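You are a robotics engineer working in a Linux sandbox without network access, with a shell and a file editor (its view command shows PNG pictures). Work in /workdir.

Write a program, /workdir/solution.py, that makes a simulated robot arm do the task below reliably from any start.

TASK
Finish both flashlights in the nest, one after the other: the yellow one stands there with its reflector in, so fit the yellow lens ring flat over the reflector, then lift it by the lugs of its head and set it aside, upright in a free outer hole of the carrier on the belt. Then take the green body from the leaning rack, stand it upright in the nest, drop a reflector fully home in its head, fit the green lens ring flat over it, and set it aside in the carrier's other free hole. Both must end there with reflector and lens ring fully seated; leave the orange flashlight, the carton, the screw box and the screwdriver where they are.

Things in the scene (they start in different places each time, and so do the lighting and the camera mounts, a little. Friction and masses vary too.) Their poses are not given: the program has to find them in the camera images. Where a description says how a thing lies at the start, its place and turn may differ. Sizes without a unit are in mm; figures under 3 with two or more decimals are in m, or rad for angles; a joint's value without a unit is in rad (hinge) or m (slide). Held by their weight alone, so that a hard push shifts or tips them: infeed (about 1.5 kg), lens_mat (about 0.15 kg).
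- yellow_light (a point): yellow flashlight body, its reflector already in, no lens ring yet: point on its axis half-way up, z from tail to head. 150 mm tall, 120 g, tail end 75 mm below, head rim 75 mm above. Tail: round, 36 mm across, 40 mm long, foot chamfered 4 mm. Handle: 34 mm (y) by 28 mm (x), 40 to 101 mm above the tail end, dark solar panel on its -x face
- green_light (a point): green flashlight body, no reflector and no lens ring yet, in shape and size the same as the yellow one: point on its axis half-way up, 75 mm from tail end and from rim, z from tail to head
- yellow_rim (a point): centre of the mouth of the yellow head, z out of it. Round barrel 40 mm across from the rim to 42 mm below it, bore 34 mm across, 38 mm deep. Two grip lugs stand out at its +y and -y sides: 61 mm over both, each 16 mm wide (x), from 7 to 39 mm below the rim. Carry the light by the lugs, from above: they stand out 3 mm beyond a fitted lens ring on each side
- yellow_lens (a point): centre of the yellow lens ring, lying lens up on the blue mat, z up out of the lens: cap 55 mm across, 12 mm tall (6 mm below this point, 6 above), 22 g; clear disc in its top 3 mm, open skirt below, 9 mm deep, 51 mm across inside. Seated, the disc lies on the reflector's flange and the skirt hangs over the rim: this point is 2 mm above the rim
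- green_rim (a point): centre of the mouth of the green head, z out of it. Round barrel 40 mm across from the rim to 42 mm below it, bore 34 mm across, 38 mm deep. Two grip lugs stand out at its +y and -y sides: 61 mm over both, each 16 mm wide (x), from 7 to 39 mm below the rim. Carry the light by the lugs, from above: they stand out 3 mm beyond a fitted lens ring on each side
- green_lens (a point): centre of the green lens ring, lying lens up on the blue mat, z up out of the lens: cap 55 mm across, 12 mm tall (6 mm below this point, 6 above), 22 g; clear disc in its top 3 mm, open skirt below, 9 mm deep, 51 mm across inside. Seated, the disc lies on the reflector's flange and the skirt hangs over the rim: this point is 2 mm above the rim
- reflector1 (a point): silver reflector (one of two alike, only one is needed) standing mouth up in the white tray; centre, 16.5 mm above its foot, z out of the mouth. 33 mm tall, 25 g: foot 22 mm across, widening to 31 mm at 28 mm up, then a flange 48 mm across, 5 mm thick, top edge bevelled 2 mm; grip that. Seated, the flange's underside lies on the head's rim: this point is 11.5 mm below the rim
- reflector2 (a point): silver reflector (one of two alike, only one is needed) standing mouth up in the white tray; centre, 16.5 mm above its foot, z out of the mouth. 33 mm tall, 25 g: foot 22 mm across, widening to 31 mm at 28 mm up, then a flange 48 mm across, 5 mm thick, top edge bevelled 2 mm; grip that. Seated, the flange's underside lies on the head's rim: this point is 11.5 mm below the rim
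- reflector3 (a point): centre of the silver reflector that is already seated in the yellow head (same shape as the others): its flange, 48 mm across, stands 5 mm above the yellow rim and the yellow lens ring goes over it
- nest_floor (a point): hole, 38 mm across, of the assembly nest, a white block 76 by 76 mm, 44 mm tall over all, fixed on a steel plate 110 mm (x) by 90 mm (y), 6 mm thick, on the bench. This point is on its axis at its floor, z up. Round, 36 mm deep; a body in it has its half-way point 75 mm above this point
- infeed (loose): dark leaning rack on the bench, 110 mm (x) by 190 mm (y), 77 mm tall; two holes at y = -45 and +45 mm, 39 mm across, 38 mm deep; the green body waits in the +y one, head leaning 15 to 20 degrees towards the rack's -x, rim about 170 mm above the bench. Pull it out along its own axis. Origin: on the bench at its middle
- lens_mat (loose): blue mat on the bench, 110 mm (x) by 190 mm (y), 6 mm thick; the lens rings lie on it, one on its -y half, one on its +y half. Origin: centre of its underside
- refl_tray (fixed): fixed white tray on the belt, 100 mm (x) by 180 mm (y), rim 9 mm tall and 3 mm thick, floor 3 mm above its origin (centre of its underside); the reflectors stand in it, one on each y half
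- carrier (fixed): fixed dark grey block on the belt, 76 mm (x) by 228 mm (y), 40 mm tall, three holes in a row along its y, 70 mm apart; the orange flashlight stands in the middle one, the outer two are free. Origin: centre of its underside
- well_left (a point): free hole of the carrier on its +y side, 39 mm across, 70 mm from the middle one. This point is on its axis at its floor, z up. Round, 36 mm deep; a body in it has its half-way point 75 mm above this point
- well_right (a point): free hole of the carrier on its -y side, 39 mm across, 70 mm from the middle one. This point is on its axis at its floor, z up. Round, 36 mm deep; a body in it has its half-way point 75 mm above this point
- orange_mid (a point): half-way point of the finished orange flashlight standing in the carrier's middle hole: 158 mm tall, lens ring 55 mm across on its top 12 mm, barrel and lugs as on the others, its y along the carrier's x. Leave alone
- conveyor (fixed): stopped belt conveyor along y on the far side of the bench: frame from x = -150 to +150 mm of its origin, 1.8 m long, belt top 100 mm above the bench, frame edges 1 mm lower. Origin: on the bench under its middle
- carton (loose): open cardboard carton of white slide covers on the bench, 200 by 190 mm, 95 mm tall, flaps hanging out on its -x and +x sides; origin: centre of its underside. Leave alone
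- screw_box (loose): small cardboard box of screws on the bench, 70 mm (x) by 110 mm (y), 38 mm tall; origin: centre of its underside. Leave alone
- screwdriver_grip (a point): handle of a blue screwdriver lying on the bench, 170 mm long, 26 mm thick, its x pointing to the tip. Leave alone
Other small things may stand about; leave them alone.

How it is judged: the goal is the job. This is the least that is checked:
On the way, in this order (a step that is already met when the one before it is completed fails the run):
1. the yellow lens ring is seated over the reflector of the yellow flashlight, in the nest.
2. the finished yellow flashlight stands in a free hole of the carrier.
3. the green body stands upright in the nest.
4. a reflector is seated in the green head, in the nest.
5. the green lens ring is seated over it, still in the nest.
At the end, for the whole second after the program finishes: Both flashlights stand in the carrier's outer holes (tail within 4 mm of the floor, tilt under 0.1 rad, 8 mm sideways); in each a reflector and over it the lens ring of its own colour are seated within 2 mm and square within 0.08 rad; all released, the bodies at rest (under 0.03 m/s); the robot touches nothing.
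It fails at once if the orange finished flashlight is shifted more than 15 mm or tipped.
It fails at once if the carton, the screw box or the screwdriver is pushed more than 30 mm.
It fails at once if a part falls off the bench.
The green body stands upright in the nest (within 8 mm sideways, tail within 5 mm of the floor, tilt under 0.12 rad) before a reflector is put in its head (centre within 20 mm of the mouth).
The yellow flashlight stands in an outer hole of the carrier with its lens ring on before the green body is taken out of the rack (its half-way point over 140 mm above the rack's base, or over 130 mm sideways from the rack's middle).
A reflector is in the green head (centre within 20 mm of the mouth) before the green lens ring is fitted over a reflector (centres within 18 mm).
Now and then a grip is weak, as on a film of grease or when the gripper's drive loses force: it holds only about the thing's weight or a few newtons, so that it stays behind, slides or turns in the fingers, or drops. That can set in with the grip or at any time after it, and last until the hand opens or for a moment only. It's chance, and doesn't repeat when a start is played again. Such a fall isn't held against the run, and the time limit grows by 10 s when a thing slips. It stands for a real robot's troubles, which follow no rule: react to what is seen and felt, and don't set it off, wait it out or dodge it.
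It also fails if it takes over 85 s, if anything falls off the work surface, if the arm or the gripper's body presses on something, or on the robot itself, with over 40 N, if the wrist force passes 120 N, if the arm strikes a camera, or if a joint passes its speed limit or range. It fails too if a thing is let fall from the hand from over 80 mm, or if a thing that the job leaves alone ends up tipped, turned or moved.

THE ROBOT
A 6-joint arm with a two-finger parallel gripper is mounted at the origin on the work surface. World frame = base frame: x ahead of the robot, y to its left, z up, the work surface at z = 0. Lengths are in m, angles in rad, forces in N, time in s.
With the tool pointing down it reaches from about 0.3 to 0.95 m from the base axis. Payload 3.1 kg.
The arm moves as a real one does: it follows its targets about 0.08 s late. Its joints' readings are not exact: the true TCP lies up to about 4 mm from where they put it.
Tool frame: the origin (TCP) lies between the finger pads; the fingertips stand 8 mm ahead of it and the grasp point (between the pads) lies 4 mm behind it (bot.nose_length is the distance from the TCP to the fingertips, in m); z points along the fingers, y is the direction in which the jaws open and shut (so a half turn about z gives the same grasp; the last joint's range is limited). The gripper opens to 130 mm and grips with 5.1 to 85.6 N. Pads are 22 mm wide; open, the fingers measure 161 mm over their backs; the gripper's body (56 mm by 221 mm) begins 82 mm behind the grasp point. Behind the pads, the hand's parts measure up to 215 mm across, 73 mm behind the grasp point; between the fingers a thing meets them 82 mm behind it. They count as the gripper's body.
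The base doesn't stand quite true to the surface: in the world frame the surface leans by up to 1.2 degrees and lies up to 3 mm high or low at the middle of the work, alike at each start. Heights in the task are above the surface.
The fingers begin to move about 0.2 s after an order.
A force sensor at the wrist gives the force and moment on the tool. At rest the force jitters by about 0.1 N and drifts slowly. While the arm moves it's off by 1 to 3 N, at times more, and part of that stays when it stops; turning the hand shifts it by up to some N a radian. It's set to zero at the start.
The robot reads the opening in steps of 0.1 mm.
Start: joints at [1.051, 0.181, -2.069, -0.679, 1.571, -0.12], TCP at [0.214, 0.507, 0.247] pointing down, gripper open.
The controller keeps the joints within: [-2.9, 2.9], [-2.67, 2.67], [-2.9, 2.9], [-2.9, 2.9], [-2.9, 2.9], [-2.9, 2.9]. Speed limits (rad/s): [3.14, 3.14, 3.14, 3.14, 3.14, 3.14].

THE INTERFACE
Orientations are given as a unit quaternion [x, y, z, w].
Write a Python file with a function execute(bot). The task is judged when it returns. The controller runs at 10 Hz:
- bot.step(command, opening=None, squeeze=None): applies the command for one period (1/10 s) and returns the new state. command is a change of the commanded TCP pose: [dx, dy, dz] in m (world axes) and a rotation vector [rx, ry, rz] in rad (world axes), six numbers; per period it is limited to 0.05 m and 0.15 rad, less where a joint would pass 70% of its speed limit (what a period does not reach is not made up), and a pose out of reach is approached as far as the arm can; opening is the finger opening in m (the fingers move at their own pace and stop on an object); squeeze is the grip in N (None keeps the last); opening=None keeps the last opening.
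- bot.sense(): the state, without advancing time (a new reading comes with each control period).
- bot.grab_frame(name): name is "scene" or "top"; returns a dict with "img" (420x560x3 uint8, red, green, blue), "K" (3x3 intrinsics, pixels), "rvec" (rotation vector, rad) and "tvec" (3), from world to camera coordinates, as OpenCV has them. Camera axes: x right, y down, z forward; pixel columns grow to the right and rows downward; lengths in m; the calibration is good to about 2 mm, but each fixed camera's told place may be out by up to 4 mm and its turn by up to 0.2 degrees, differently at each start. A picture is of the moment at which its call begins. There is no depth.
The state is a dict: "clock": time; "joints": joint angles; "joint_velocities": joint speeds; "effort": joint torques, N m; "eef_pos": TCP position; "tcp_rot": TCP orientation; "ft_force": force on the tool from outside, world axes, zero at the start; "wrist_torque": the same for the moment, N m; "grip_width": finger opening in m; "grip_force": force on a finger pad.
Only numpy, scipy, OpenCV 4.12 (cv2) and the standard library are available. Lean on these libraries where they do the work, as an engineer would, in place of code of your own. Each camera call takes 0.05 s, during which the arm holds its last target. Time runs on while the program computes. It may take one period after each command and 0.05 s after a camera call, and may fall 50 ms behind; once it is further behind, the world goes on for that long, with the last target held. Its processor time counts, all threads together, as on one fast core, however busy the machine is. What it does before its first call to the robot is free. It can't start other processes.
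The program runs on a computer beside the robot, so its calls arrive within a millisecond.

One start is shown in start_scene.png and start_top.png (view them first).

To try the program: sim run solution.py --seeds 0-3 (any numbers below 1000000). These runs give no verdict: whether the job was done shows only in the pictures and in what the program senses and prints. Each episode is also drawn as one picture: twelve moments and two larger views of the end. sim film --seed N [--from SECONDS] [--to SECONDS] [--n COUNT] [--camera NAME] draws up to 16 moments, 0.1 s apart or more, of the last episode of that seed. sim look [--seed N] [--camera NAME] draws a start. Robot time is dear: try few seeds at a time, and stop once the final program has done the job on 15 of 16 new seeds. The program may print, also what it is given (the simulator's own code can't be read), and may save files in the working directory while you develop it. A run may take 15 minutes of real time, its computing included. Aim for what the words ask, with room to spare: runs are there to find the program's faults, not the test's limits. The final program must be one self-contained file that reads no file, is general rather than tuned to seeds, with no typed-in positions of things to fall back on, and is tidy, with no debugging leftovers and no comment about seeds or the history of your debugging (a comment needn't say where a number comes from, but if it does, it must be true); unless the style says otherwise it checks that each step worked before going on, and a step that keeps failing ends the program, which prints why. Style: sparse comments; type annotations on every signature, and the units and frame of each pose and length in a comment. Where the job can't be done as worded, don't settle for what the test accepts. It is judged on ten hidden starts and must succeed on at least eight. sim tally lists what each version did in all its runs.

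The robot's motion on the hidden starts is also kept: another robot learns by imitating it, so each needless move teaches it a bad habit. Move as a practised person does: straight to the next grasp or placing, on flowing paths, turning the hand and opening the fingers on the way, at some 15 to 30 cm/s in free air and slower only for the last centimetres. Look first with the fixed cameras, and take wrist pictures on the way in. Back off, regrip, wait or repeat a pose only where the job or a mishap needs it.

View /workdir/start_scene.png

View /workdir/start_top.png

```bash
cd /workdir; ls -la; sim --help; sim run --help; sim look --help; sim film --help; nproc; python3 -c "import sys,numpy,scipy,cv2;print(sys.version,numpy.__version__,scipy.__version__)"
```

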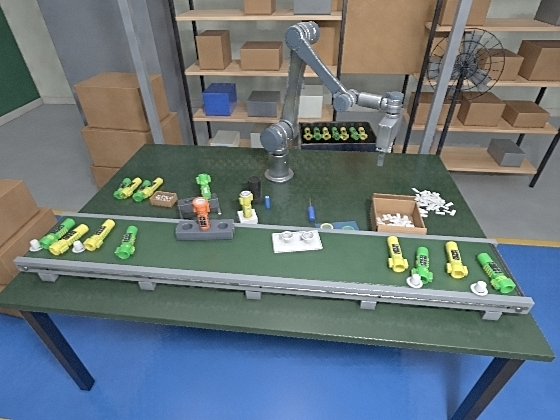

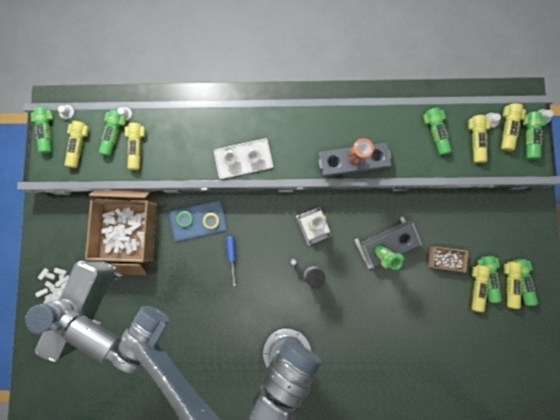

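```text
total 656
drwxr-xr-x  3 agent agent   4096 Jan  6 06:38 .
drwxr-xr-x 23 root  root    4096 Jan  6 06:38 ..
drwxr-xr-x  2 agent agent   4096 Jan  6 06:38 pics
-rw-r--r--  1 agent agent 359710 Jan  1  1970 start_scene.png
-rw-r--r--  1 agent agent 297590 Jan  1  1970 start_top.png
usage: sim [-h] {run,look,film,tally} ...

positional arguments:
  {run,look,film,tally}

options:
  -h, --help            show this help message and exit
usage: sim run [-h] [--seeds SEEDS] [--film] program

positional arguments:
  program

options:
  -h, --help     show this help message and exit
  --seeds SEEDS
  --film
usage: sim look [-h] [--seed SEED] [--camera CAMERA]

options:
  -h, --help       show this help message and exit
  --seed SEED
  --camera CAMERA
usage: sim film [-h] [--seed SEED] [--from START] [--to STOP] [--n N]
                [--camera CAMERA]

options:
  -h, --help       show this help message and exit
  --seed SEED
  --from START
  --to STOP
  --n N
  --camera CAMERA
4
3.13.15 (main, Aug  5 2026, 12:25:43) [GCC 15.3.0] 2.3.5 1.16.1
```

```bash
cd /workdir; mkdir -p data; cat > grab.py <<'E'
import numpy as np, pickle, os, time
def execute(bot):
    s=bot.sense()
    d={'state':s}
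    for n in ('scene','top'):
        d[n]=[bot.grab_frame(n) for _ in range(3)]
    k=len(os.listdir('data'))
    pickle.dump(d,open(f'data/g{k}.pkl','wb'))
    print(k,s, bot.nose_length, [a for a in dir(bot) if not a.startswith('_')])
    for n in ('scene','top'): print({a:b for a,b in d[n][0].items() if a!='img'})
E
time sim run grab.py --seeds 0-1; ls pics data; sim look --seed 0 --camera top
```

```text
seed 0: ran (1.6 s)
  peaks (forces smoothed over 0.04 s; joint_speed as a share of its limit): {'wrist_N': 0.3, 'joint_speed': 0.0}
  printed:
    1 {'clock': 0.0, 'joints': array([ 1.05238232,  0.18483229, -2.07347611, -0.67683788,  1.57281501,
           -0.12007988]), 'joint_velocities': array([ 0.00015054,  0.00255012, -0.00422183,  0.00170889, -0.000848  ,
            0.00021551]), 'effort': array([-8.15543401e-02, -2.15249304e+01,  1.47735204e+01, -4.43091829e+00,
            2.49256084e-01,  1.96549990e-02]), 'eef_pos': array([0.21166103, 0.50503769, 0.24192485]), 'tcp_rot': array([ 0.83302233,  0.5532127 , -0.00522127,  0.00149712]), 'ft_force': array([0., 0., 0.]), 'wrist_torque': array([-5.82390398e-05, -8.19441896e-04,  4.95688925e-04]), 'grip_force': 0.0, 'grip_width': 0.130416} 0.008 ['PlanningError', 'grab_frame', 'nose_length', 'sense', 'step']
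    {'K': array([[330.3727555 ,   0.        , 274.21935122],
           [  0.        , 330.3727555 , 206.56498357],
           [  0.        ,   0.        ,   1.        ]]), 'rvec': array([ 1.57525752,  1.80853915, -0.88760096]), 'tvec': array([ 0.03576161, -0.19597257,  1.88489096])}
    {'K': array([[359.70306132,   0.        , 275.99885604],
           [  0.        , 359.70306132, 207.67553999],
           [  0.        ,   0.        ,   1.        ]]), 'rvec': array([ 2.15442527, -2.16553786,  0.15169049]), 'tvec': array([0.01483243, 0.49765295, 1.21645488])}
seed 1: ran (1.6 s)
  peaks (forces smoothed over 0.04 s; joint_speed as a share of its limit): {'wrist_N': 0.3, 'joint_speed': 0.0}
  printed:
    0 {'clock': 0.0, 'joints': array([ 1.05238448,  0.18483426, -2.07347912, -0.67684003,  1.57281561,
           -0.12007418]), 'joint_velocities': array([-0.00060321,  0.00308146, -0.00406107,  0.00211716,  0.00124943,
            0.00116656]), 'effort': array([ -0.0709448 , -21.58908618,  14.79773505,  -4.42365257,
             0.30331994,   0.04564547]), 'eef_pos': array([0.21165938, 0.50503746, 0.2419228 ]), 'tcp_rot': array([ 0.83302331,  0.55321122, -0.00522267,  0.0014975 ]), 'ft_force': array([0., 0., 0.]), 'wrist_torque': array([0.0094978 , 0.0063315 , 0.00357887]), 'grip_force': 0.0, 'grip_width': 0.130416} 0.008 ['PlanningError', 'grab_frame', 'nose_length', 'sense', 'step']
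    {'K': array([[330.3727555 ,   0.        , 274.21935122],
           [  0.        , 330.3727555 , 206.56498357],
           [  0.        ,   0.        ,   1.        ]]), 'rvec': array([ 1.58434476,  1.77330621, -0.8862528 ]), 'tvec': array([ 0.01513418, -0.19519941,  1.86550851])}
    {'K': array([[359.70306132,   0.        , 275.99885604],
           [  0.        , 359.70306132, 207.67553999],
           [  0.        ,   0.        ,   1.        ]]), 'rvec': array([ 2.13257066, -2.17474414,  0.15718371]), 'tvec': array([0.0346428 , 0.49612259, 1.23664026])}
2 run
data:
g0.pkl
g1.pkl

pics:
picture: /workdir/pics/look_1.png

real	0m9.309s
user	0m0.032s
sys	0m0.004s
```

```bash
cd /workdir; rm data/*; cat > grab.py <<'E'
import numpy as np, pickle, os, time
def execute(bot):
    s=bot.sense()
    d={'state':s}
    for n in ('scene','top'):
        d[n]=[bot.grab_frame(n) for _ in range(3)]
    k=int(abs(d['top'][0]['tvec'][0])*1e7)
    pickle.dump(d,open(f'data/g{k}.pkl','wb'))
    print(k)
E
sim run grab.py --seeds 0-11 > o.txt; python3 - <<'E'
import re,os
t=open('o.txt').read()
for s,k in re.findall(r'seed (\d+):.*?printed:\s+(\d+)',t,re.S):
    os.rename(f'data/g{k}.pkl',f'data/s{s}.pkl')
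import pickle,cv2,numpy as np
T=[];S=[]
for i in range(12):
    d=pickle.load(open(f'data/s{i}.pkl','rb'))
    T.append(cv2.resize(d['top'][0]['img'][100:320,130:490,::-1],None,fx=2,fy=2,interpolation=cv2.INTER_CUBIC))
    S.append(cv2.resize(d['scene'][0]['img'][150:280,130:420,::-1],None,fx=2.5,fy=2.5,interpolation=cv2.INTER_CUBIC))
    if i==0: print((d['top'][0]['img'].astype(float)-d['top'][1]['img']).std(),(d['scene'][0]['img'].astype(float)-d['scene'][1]['img']).std())
cv2.imwrite('t.png',np.vstack([np.hstack(T[i:i+3]) for i in range(0,12,3)]))
cv2.imwrite('s.png',np.vstack([np.hstack(S[i:i+3]) for i in range(0,12,3)]))
E
ls data pics
```

View /workdir/t.png

View /workdir/s.png

View /workdir/pics/look_1.png

```text
2.1549061903702738 2.8396230804985874
data:
s0.pkl
s1.pkl
s10.pkl
s11.pkl
s2.pkl
s3.pkl
s4.pkl
s5.pkl
s6.pkl
s7.pkl
s8.pkl
s9.pkl

pics:
look_1.png
```

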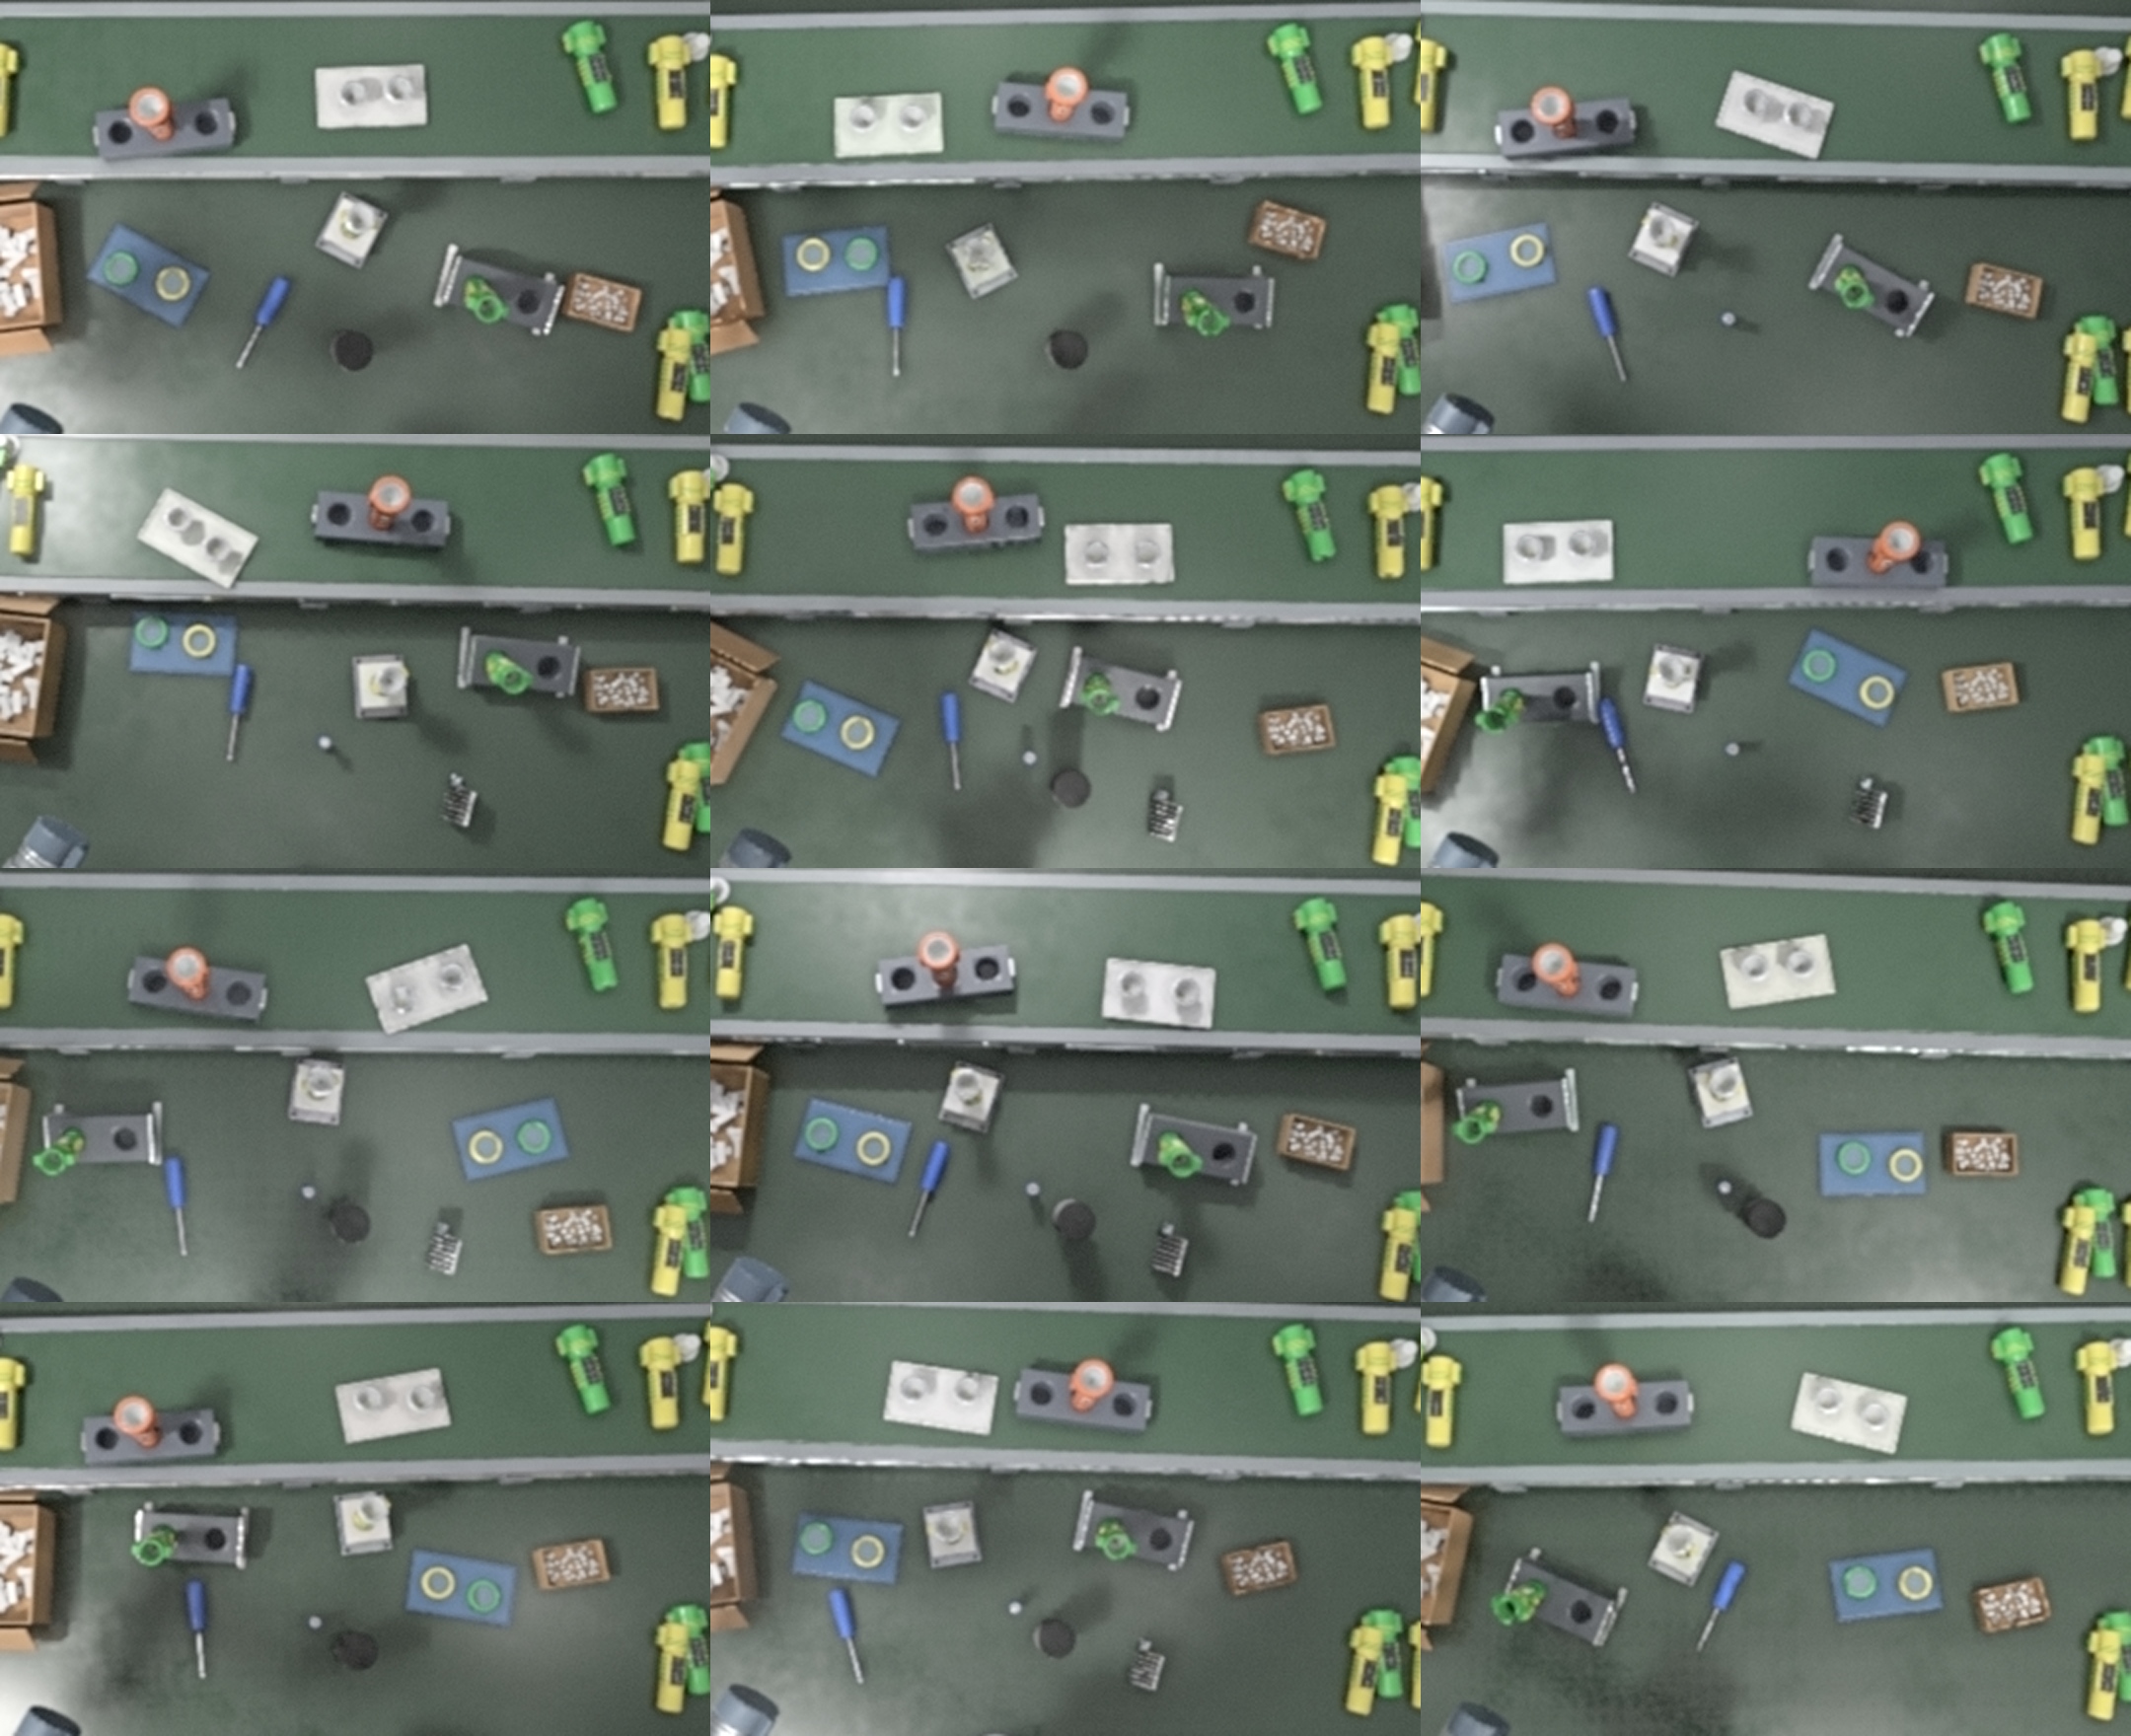

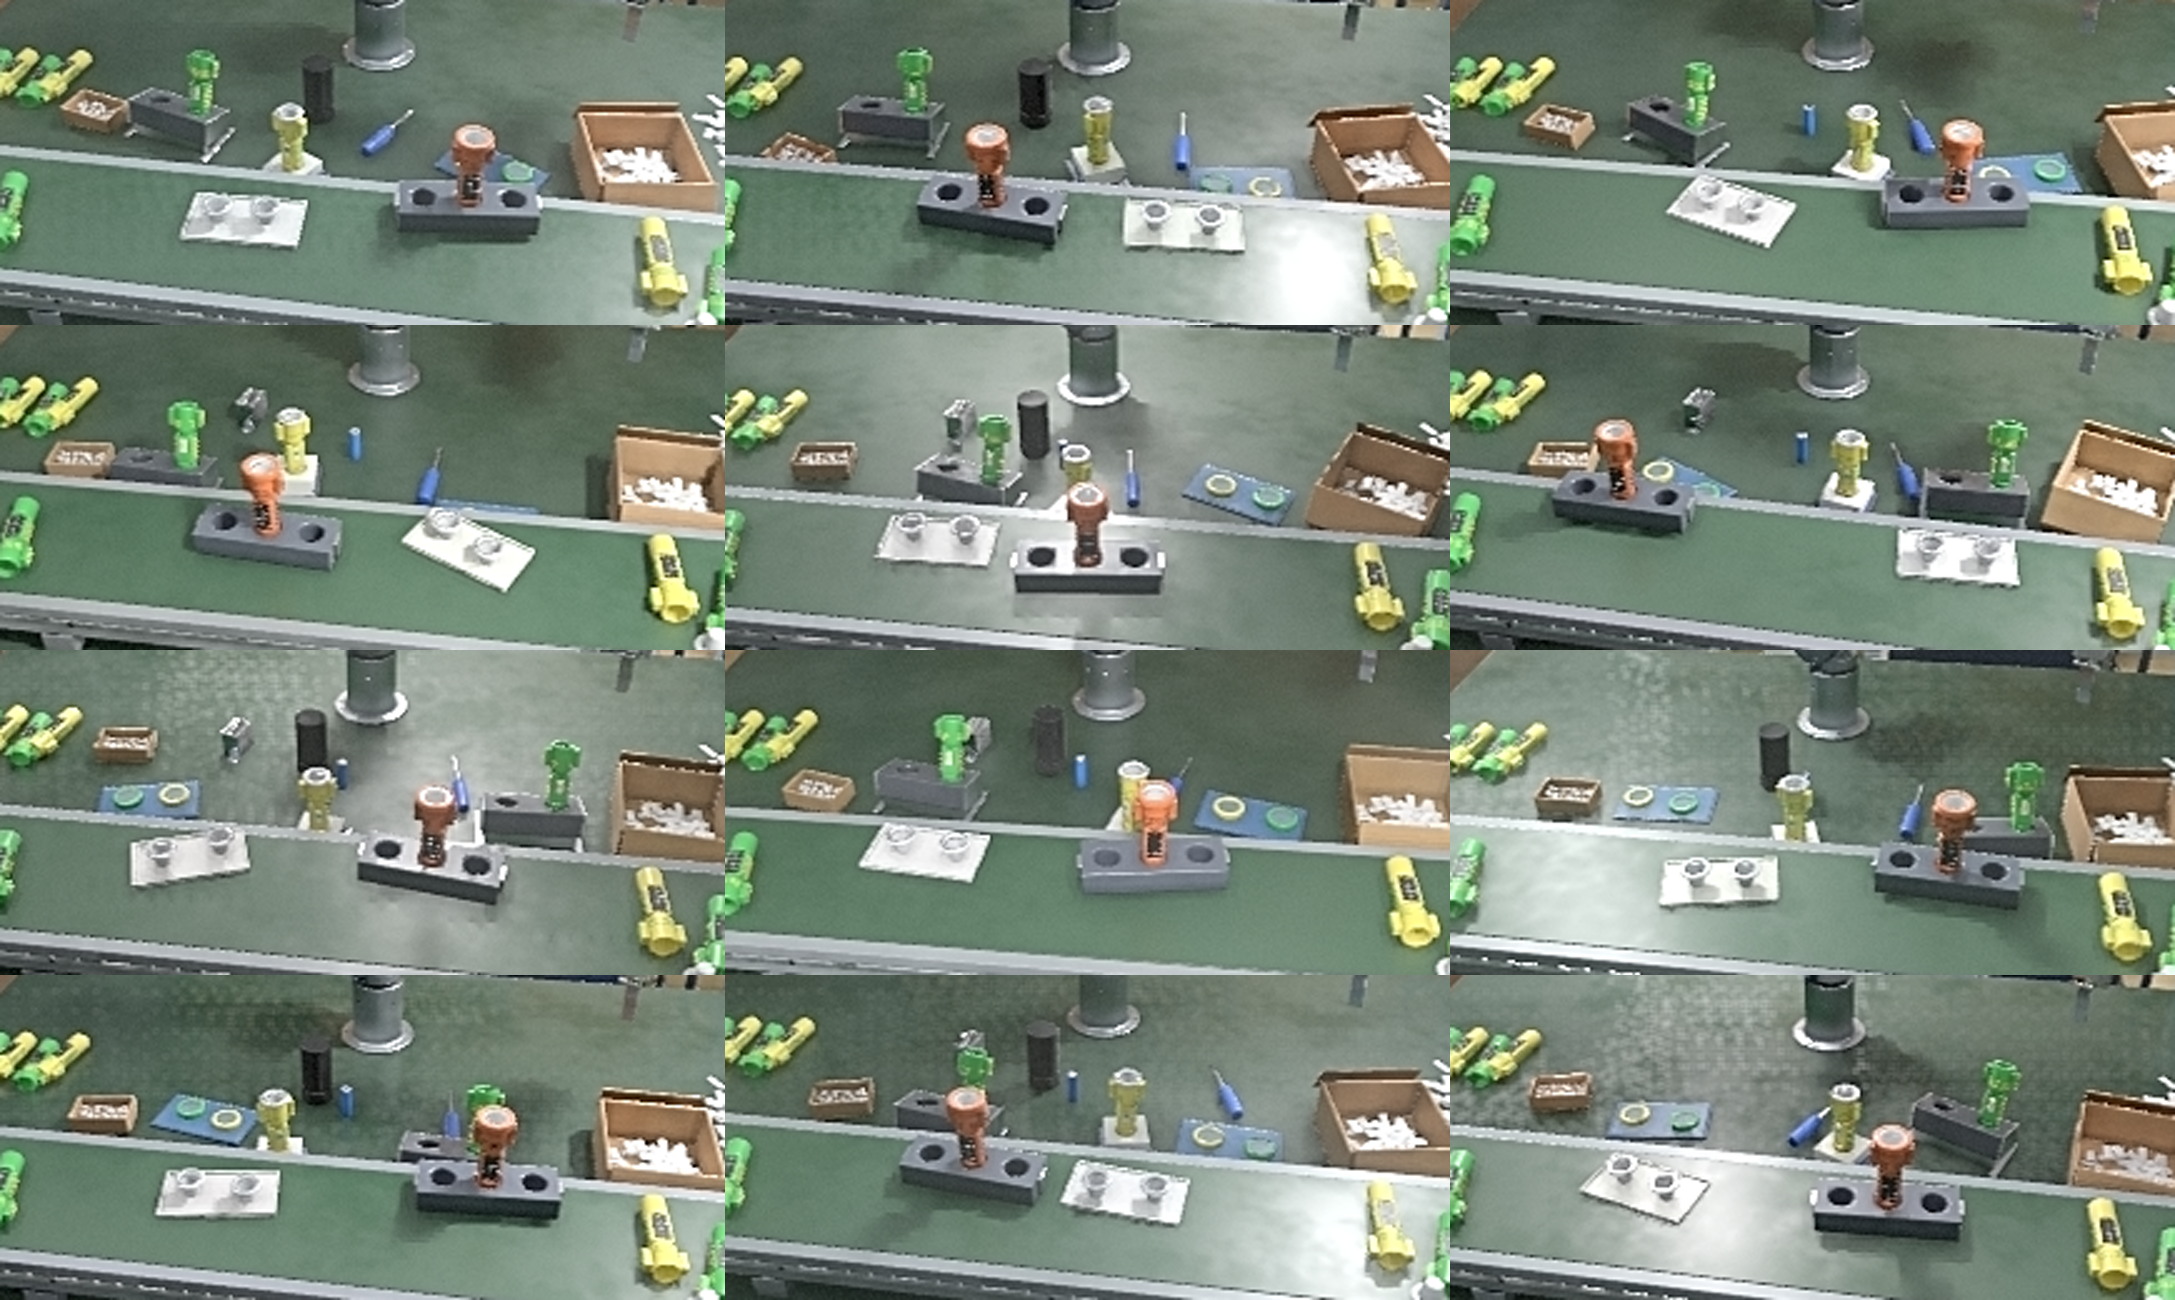

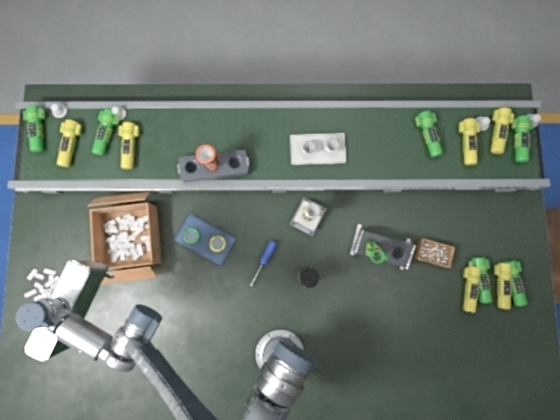

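```bash
cd /workdir; cat > lib.py <<'E'
import pickle,cv2,numpy as np
from scipy.spatial.transform import Rotation as Rot
def load(i): return pickle.load(open(f'data/s{i}.pkl','rb'))
def avg(fr): return np.mean([f['img'] for f in fr],0)
E
python3 - <<'E'
from lib import *
d=load(0)
for n in ('top','scene'):
    f=d[n][0];R=Rot.from_rotvec(f['rvec']).as_matrix();print(n,-R.T@f['tvec'],R[2])
a=avg(d['top']).astype(np.uint8)[120:290,165:430,::-1]
cv2.imwrite('t.png',cv2.resize(a,None,fx=7,fy=7,interpolation=cv2.INTER_CUBIC))
a=avg(d['scene']).astype(np.uint8)[160:260,170:360,::-1]
cv2.imwrite('s.png',cv2.resize(a,None,fx=10,fy=10,interpolation=cv2.INTER_CUBIC))
E
```

View /workdir/t.png

View /workdir/s.png

```text
top [0.33721988 0.02677117 1.27012086] [ 0.12855545 -0.01161322 -0.99163432]
scene [1.59831967 0.18904938 1.00106575] [-0.78217635 -0.11044286 -0.61319046]
```

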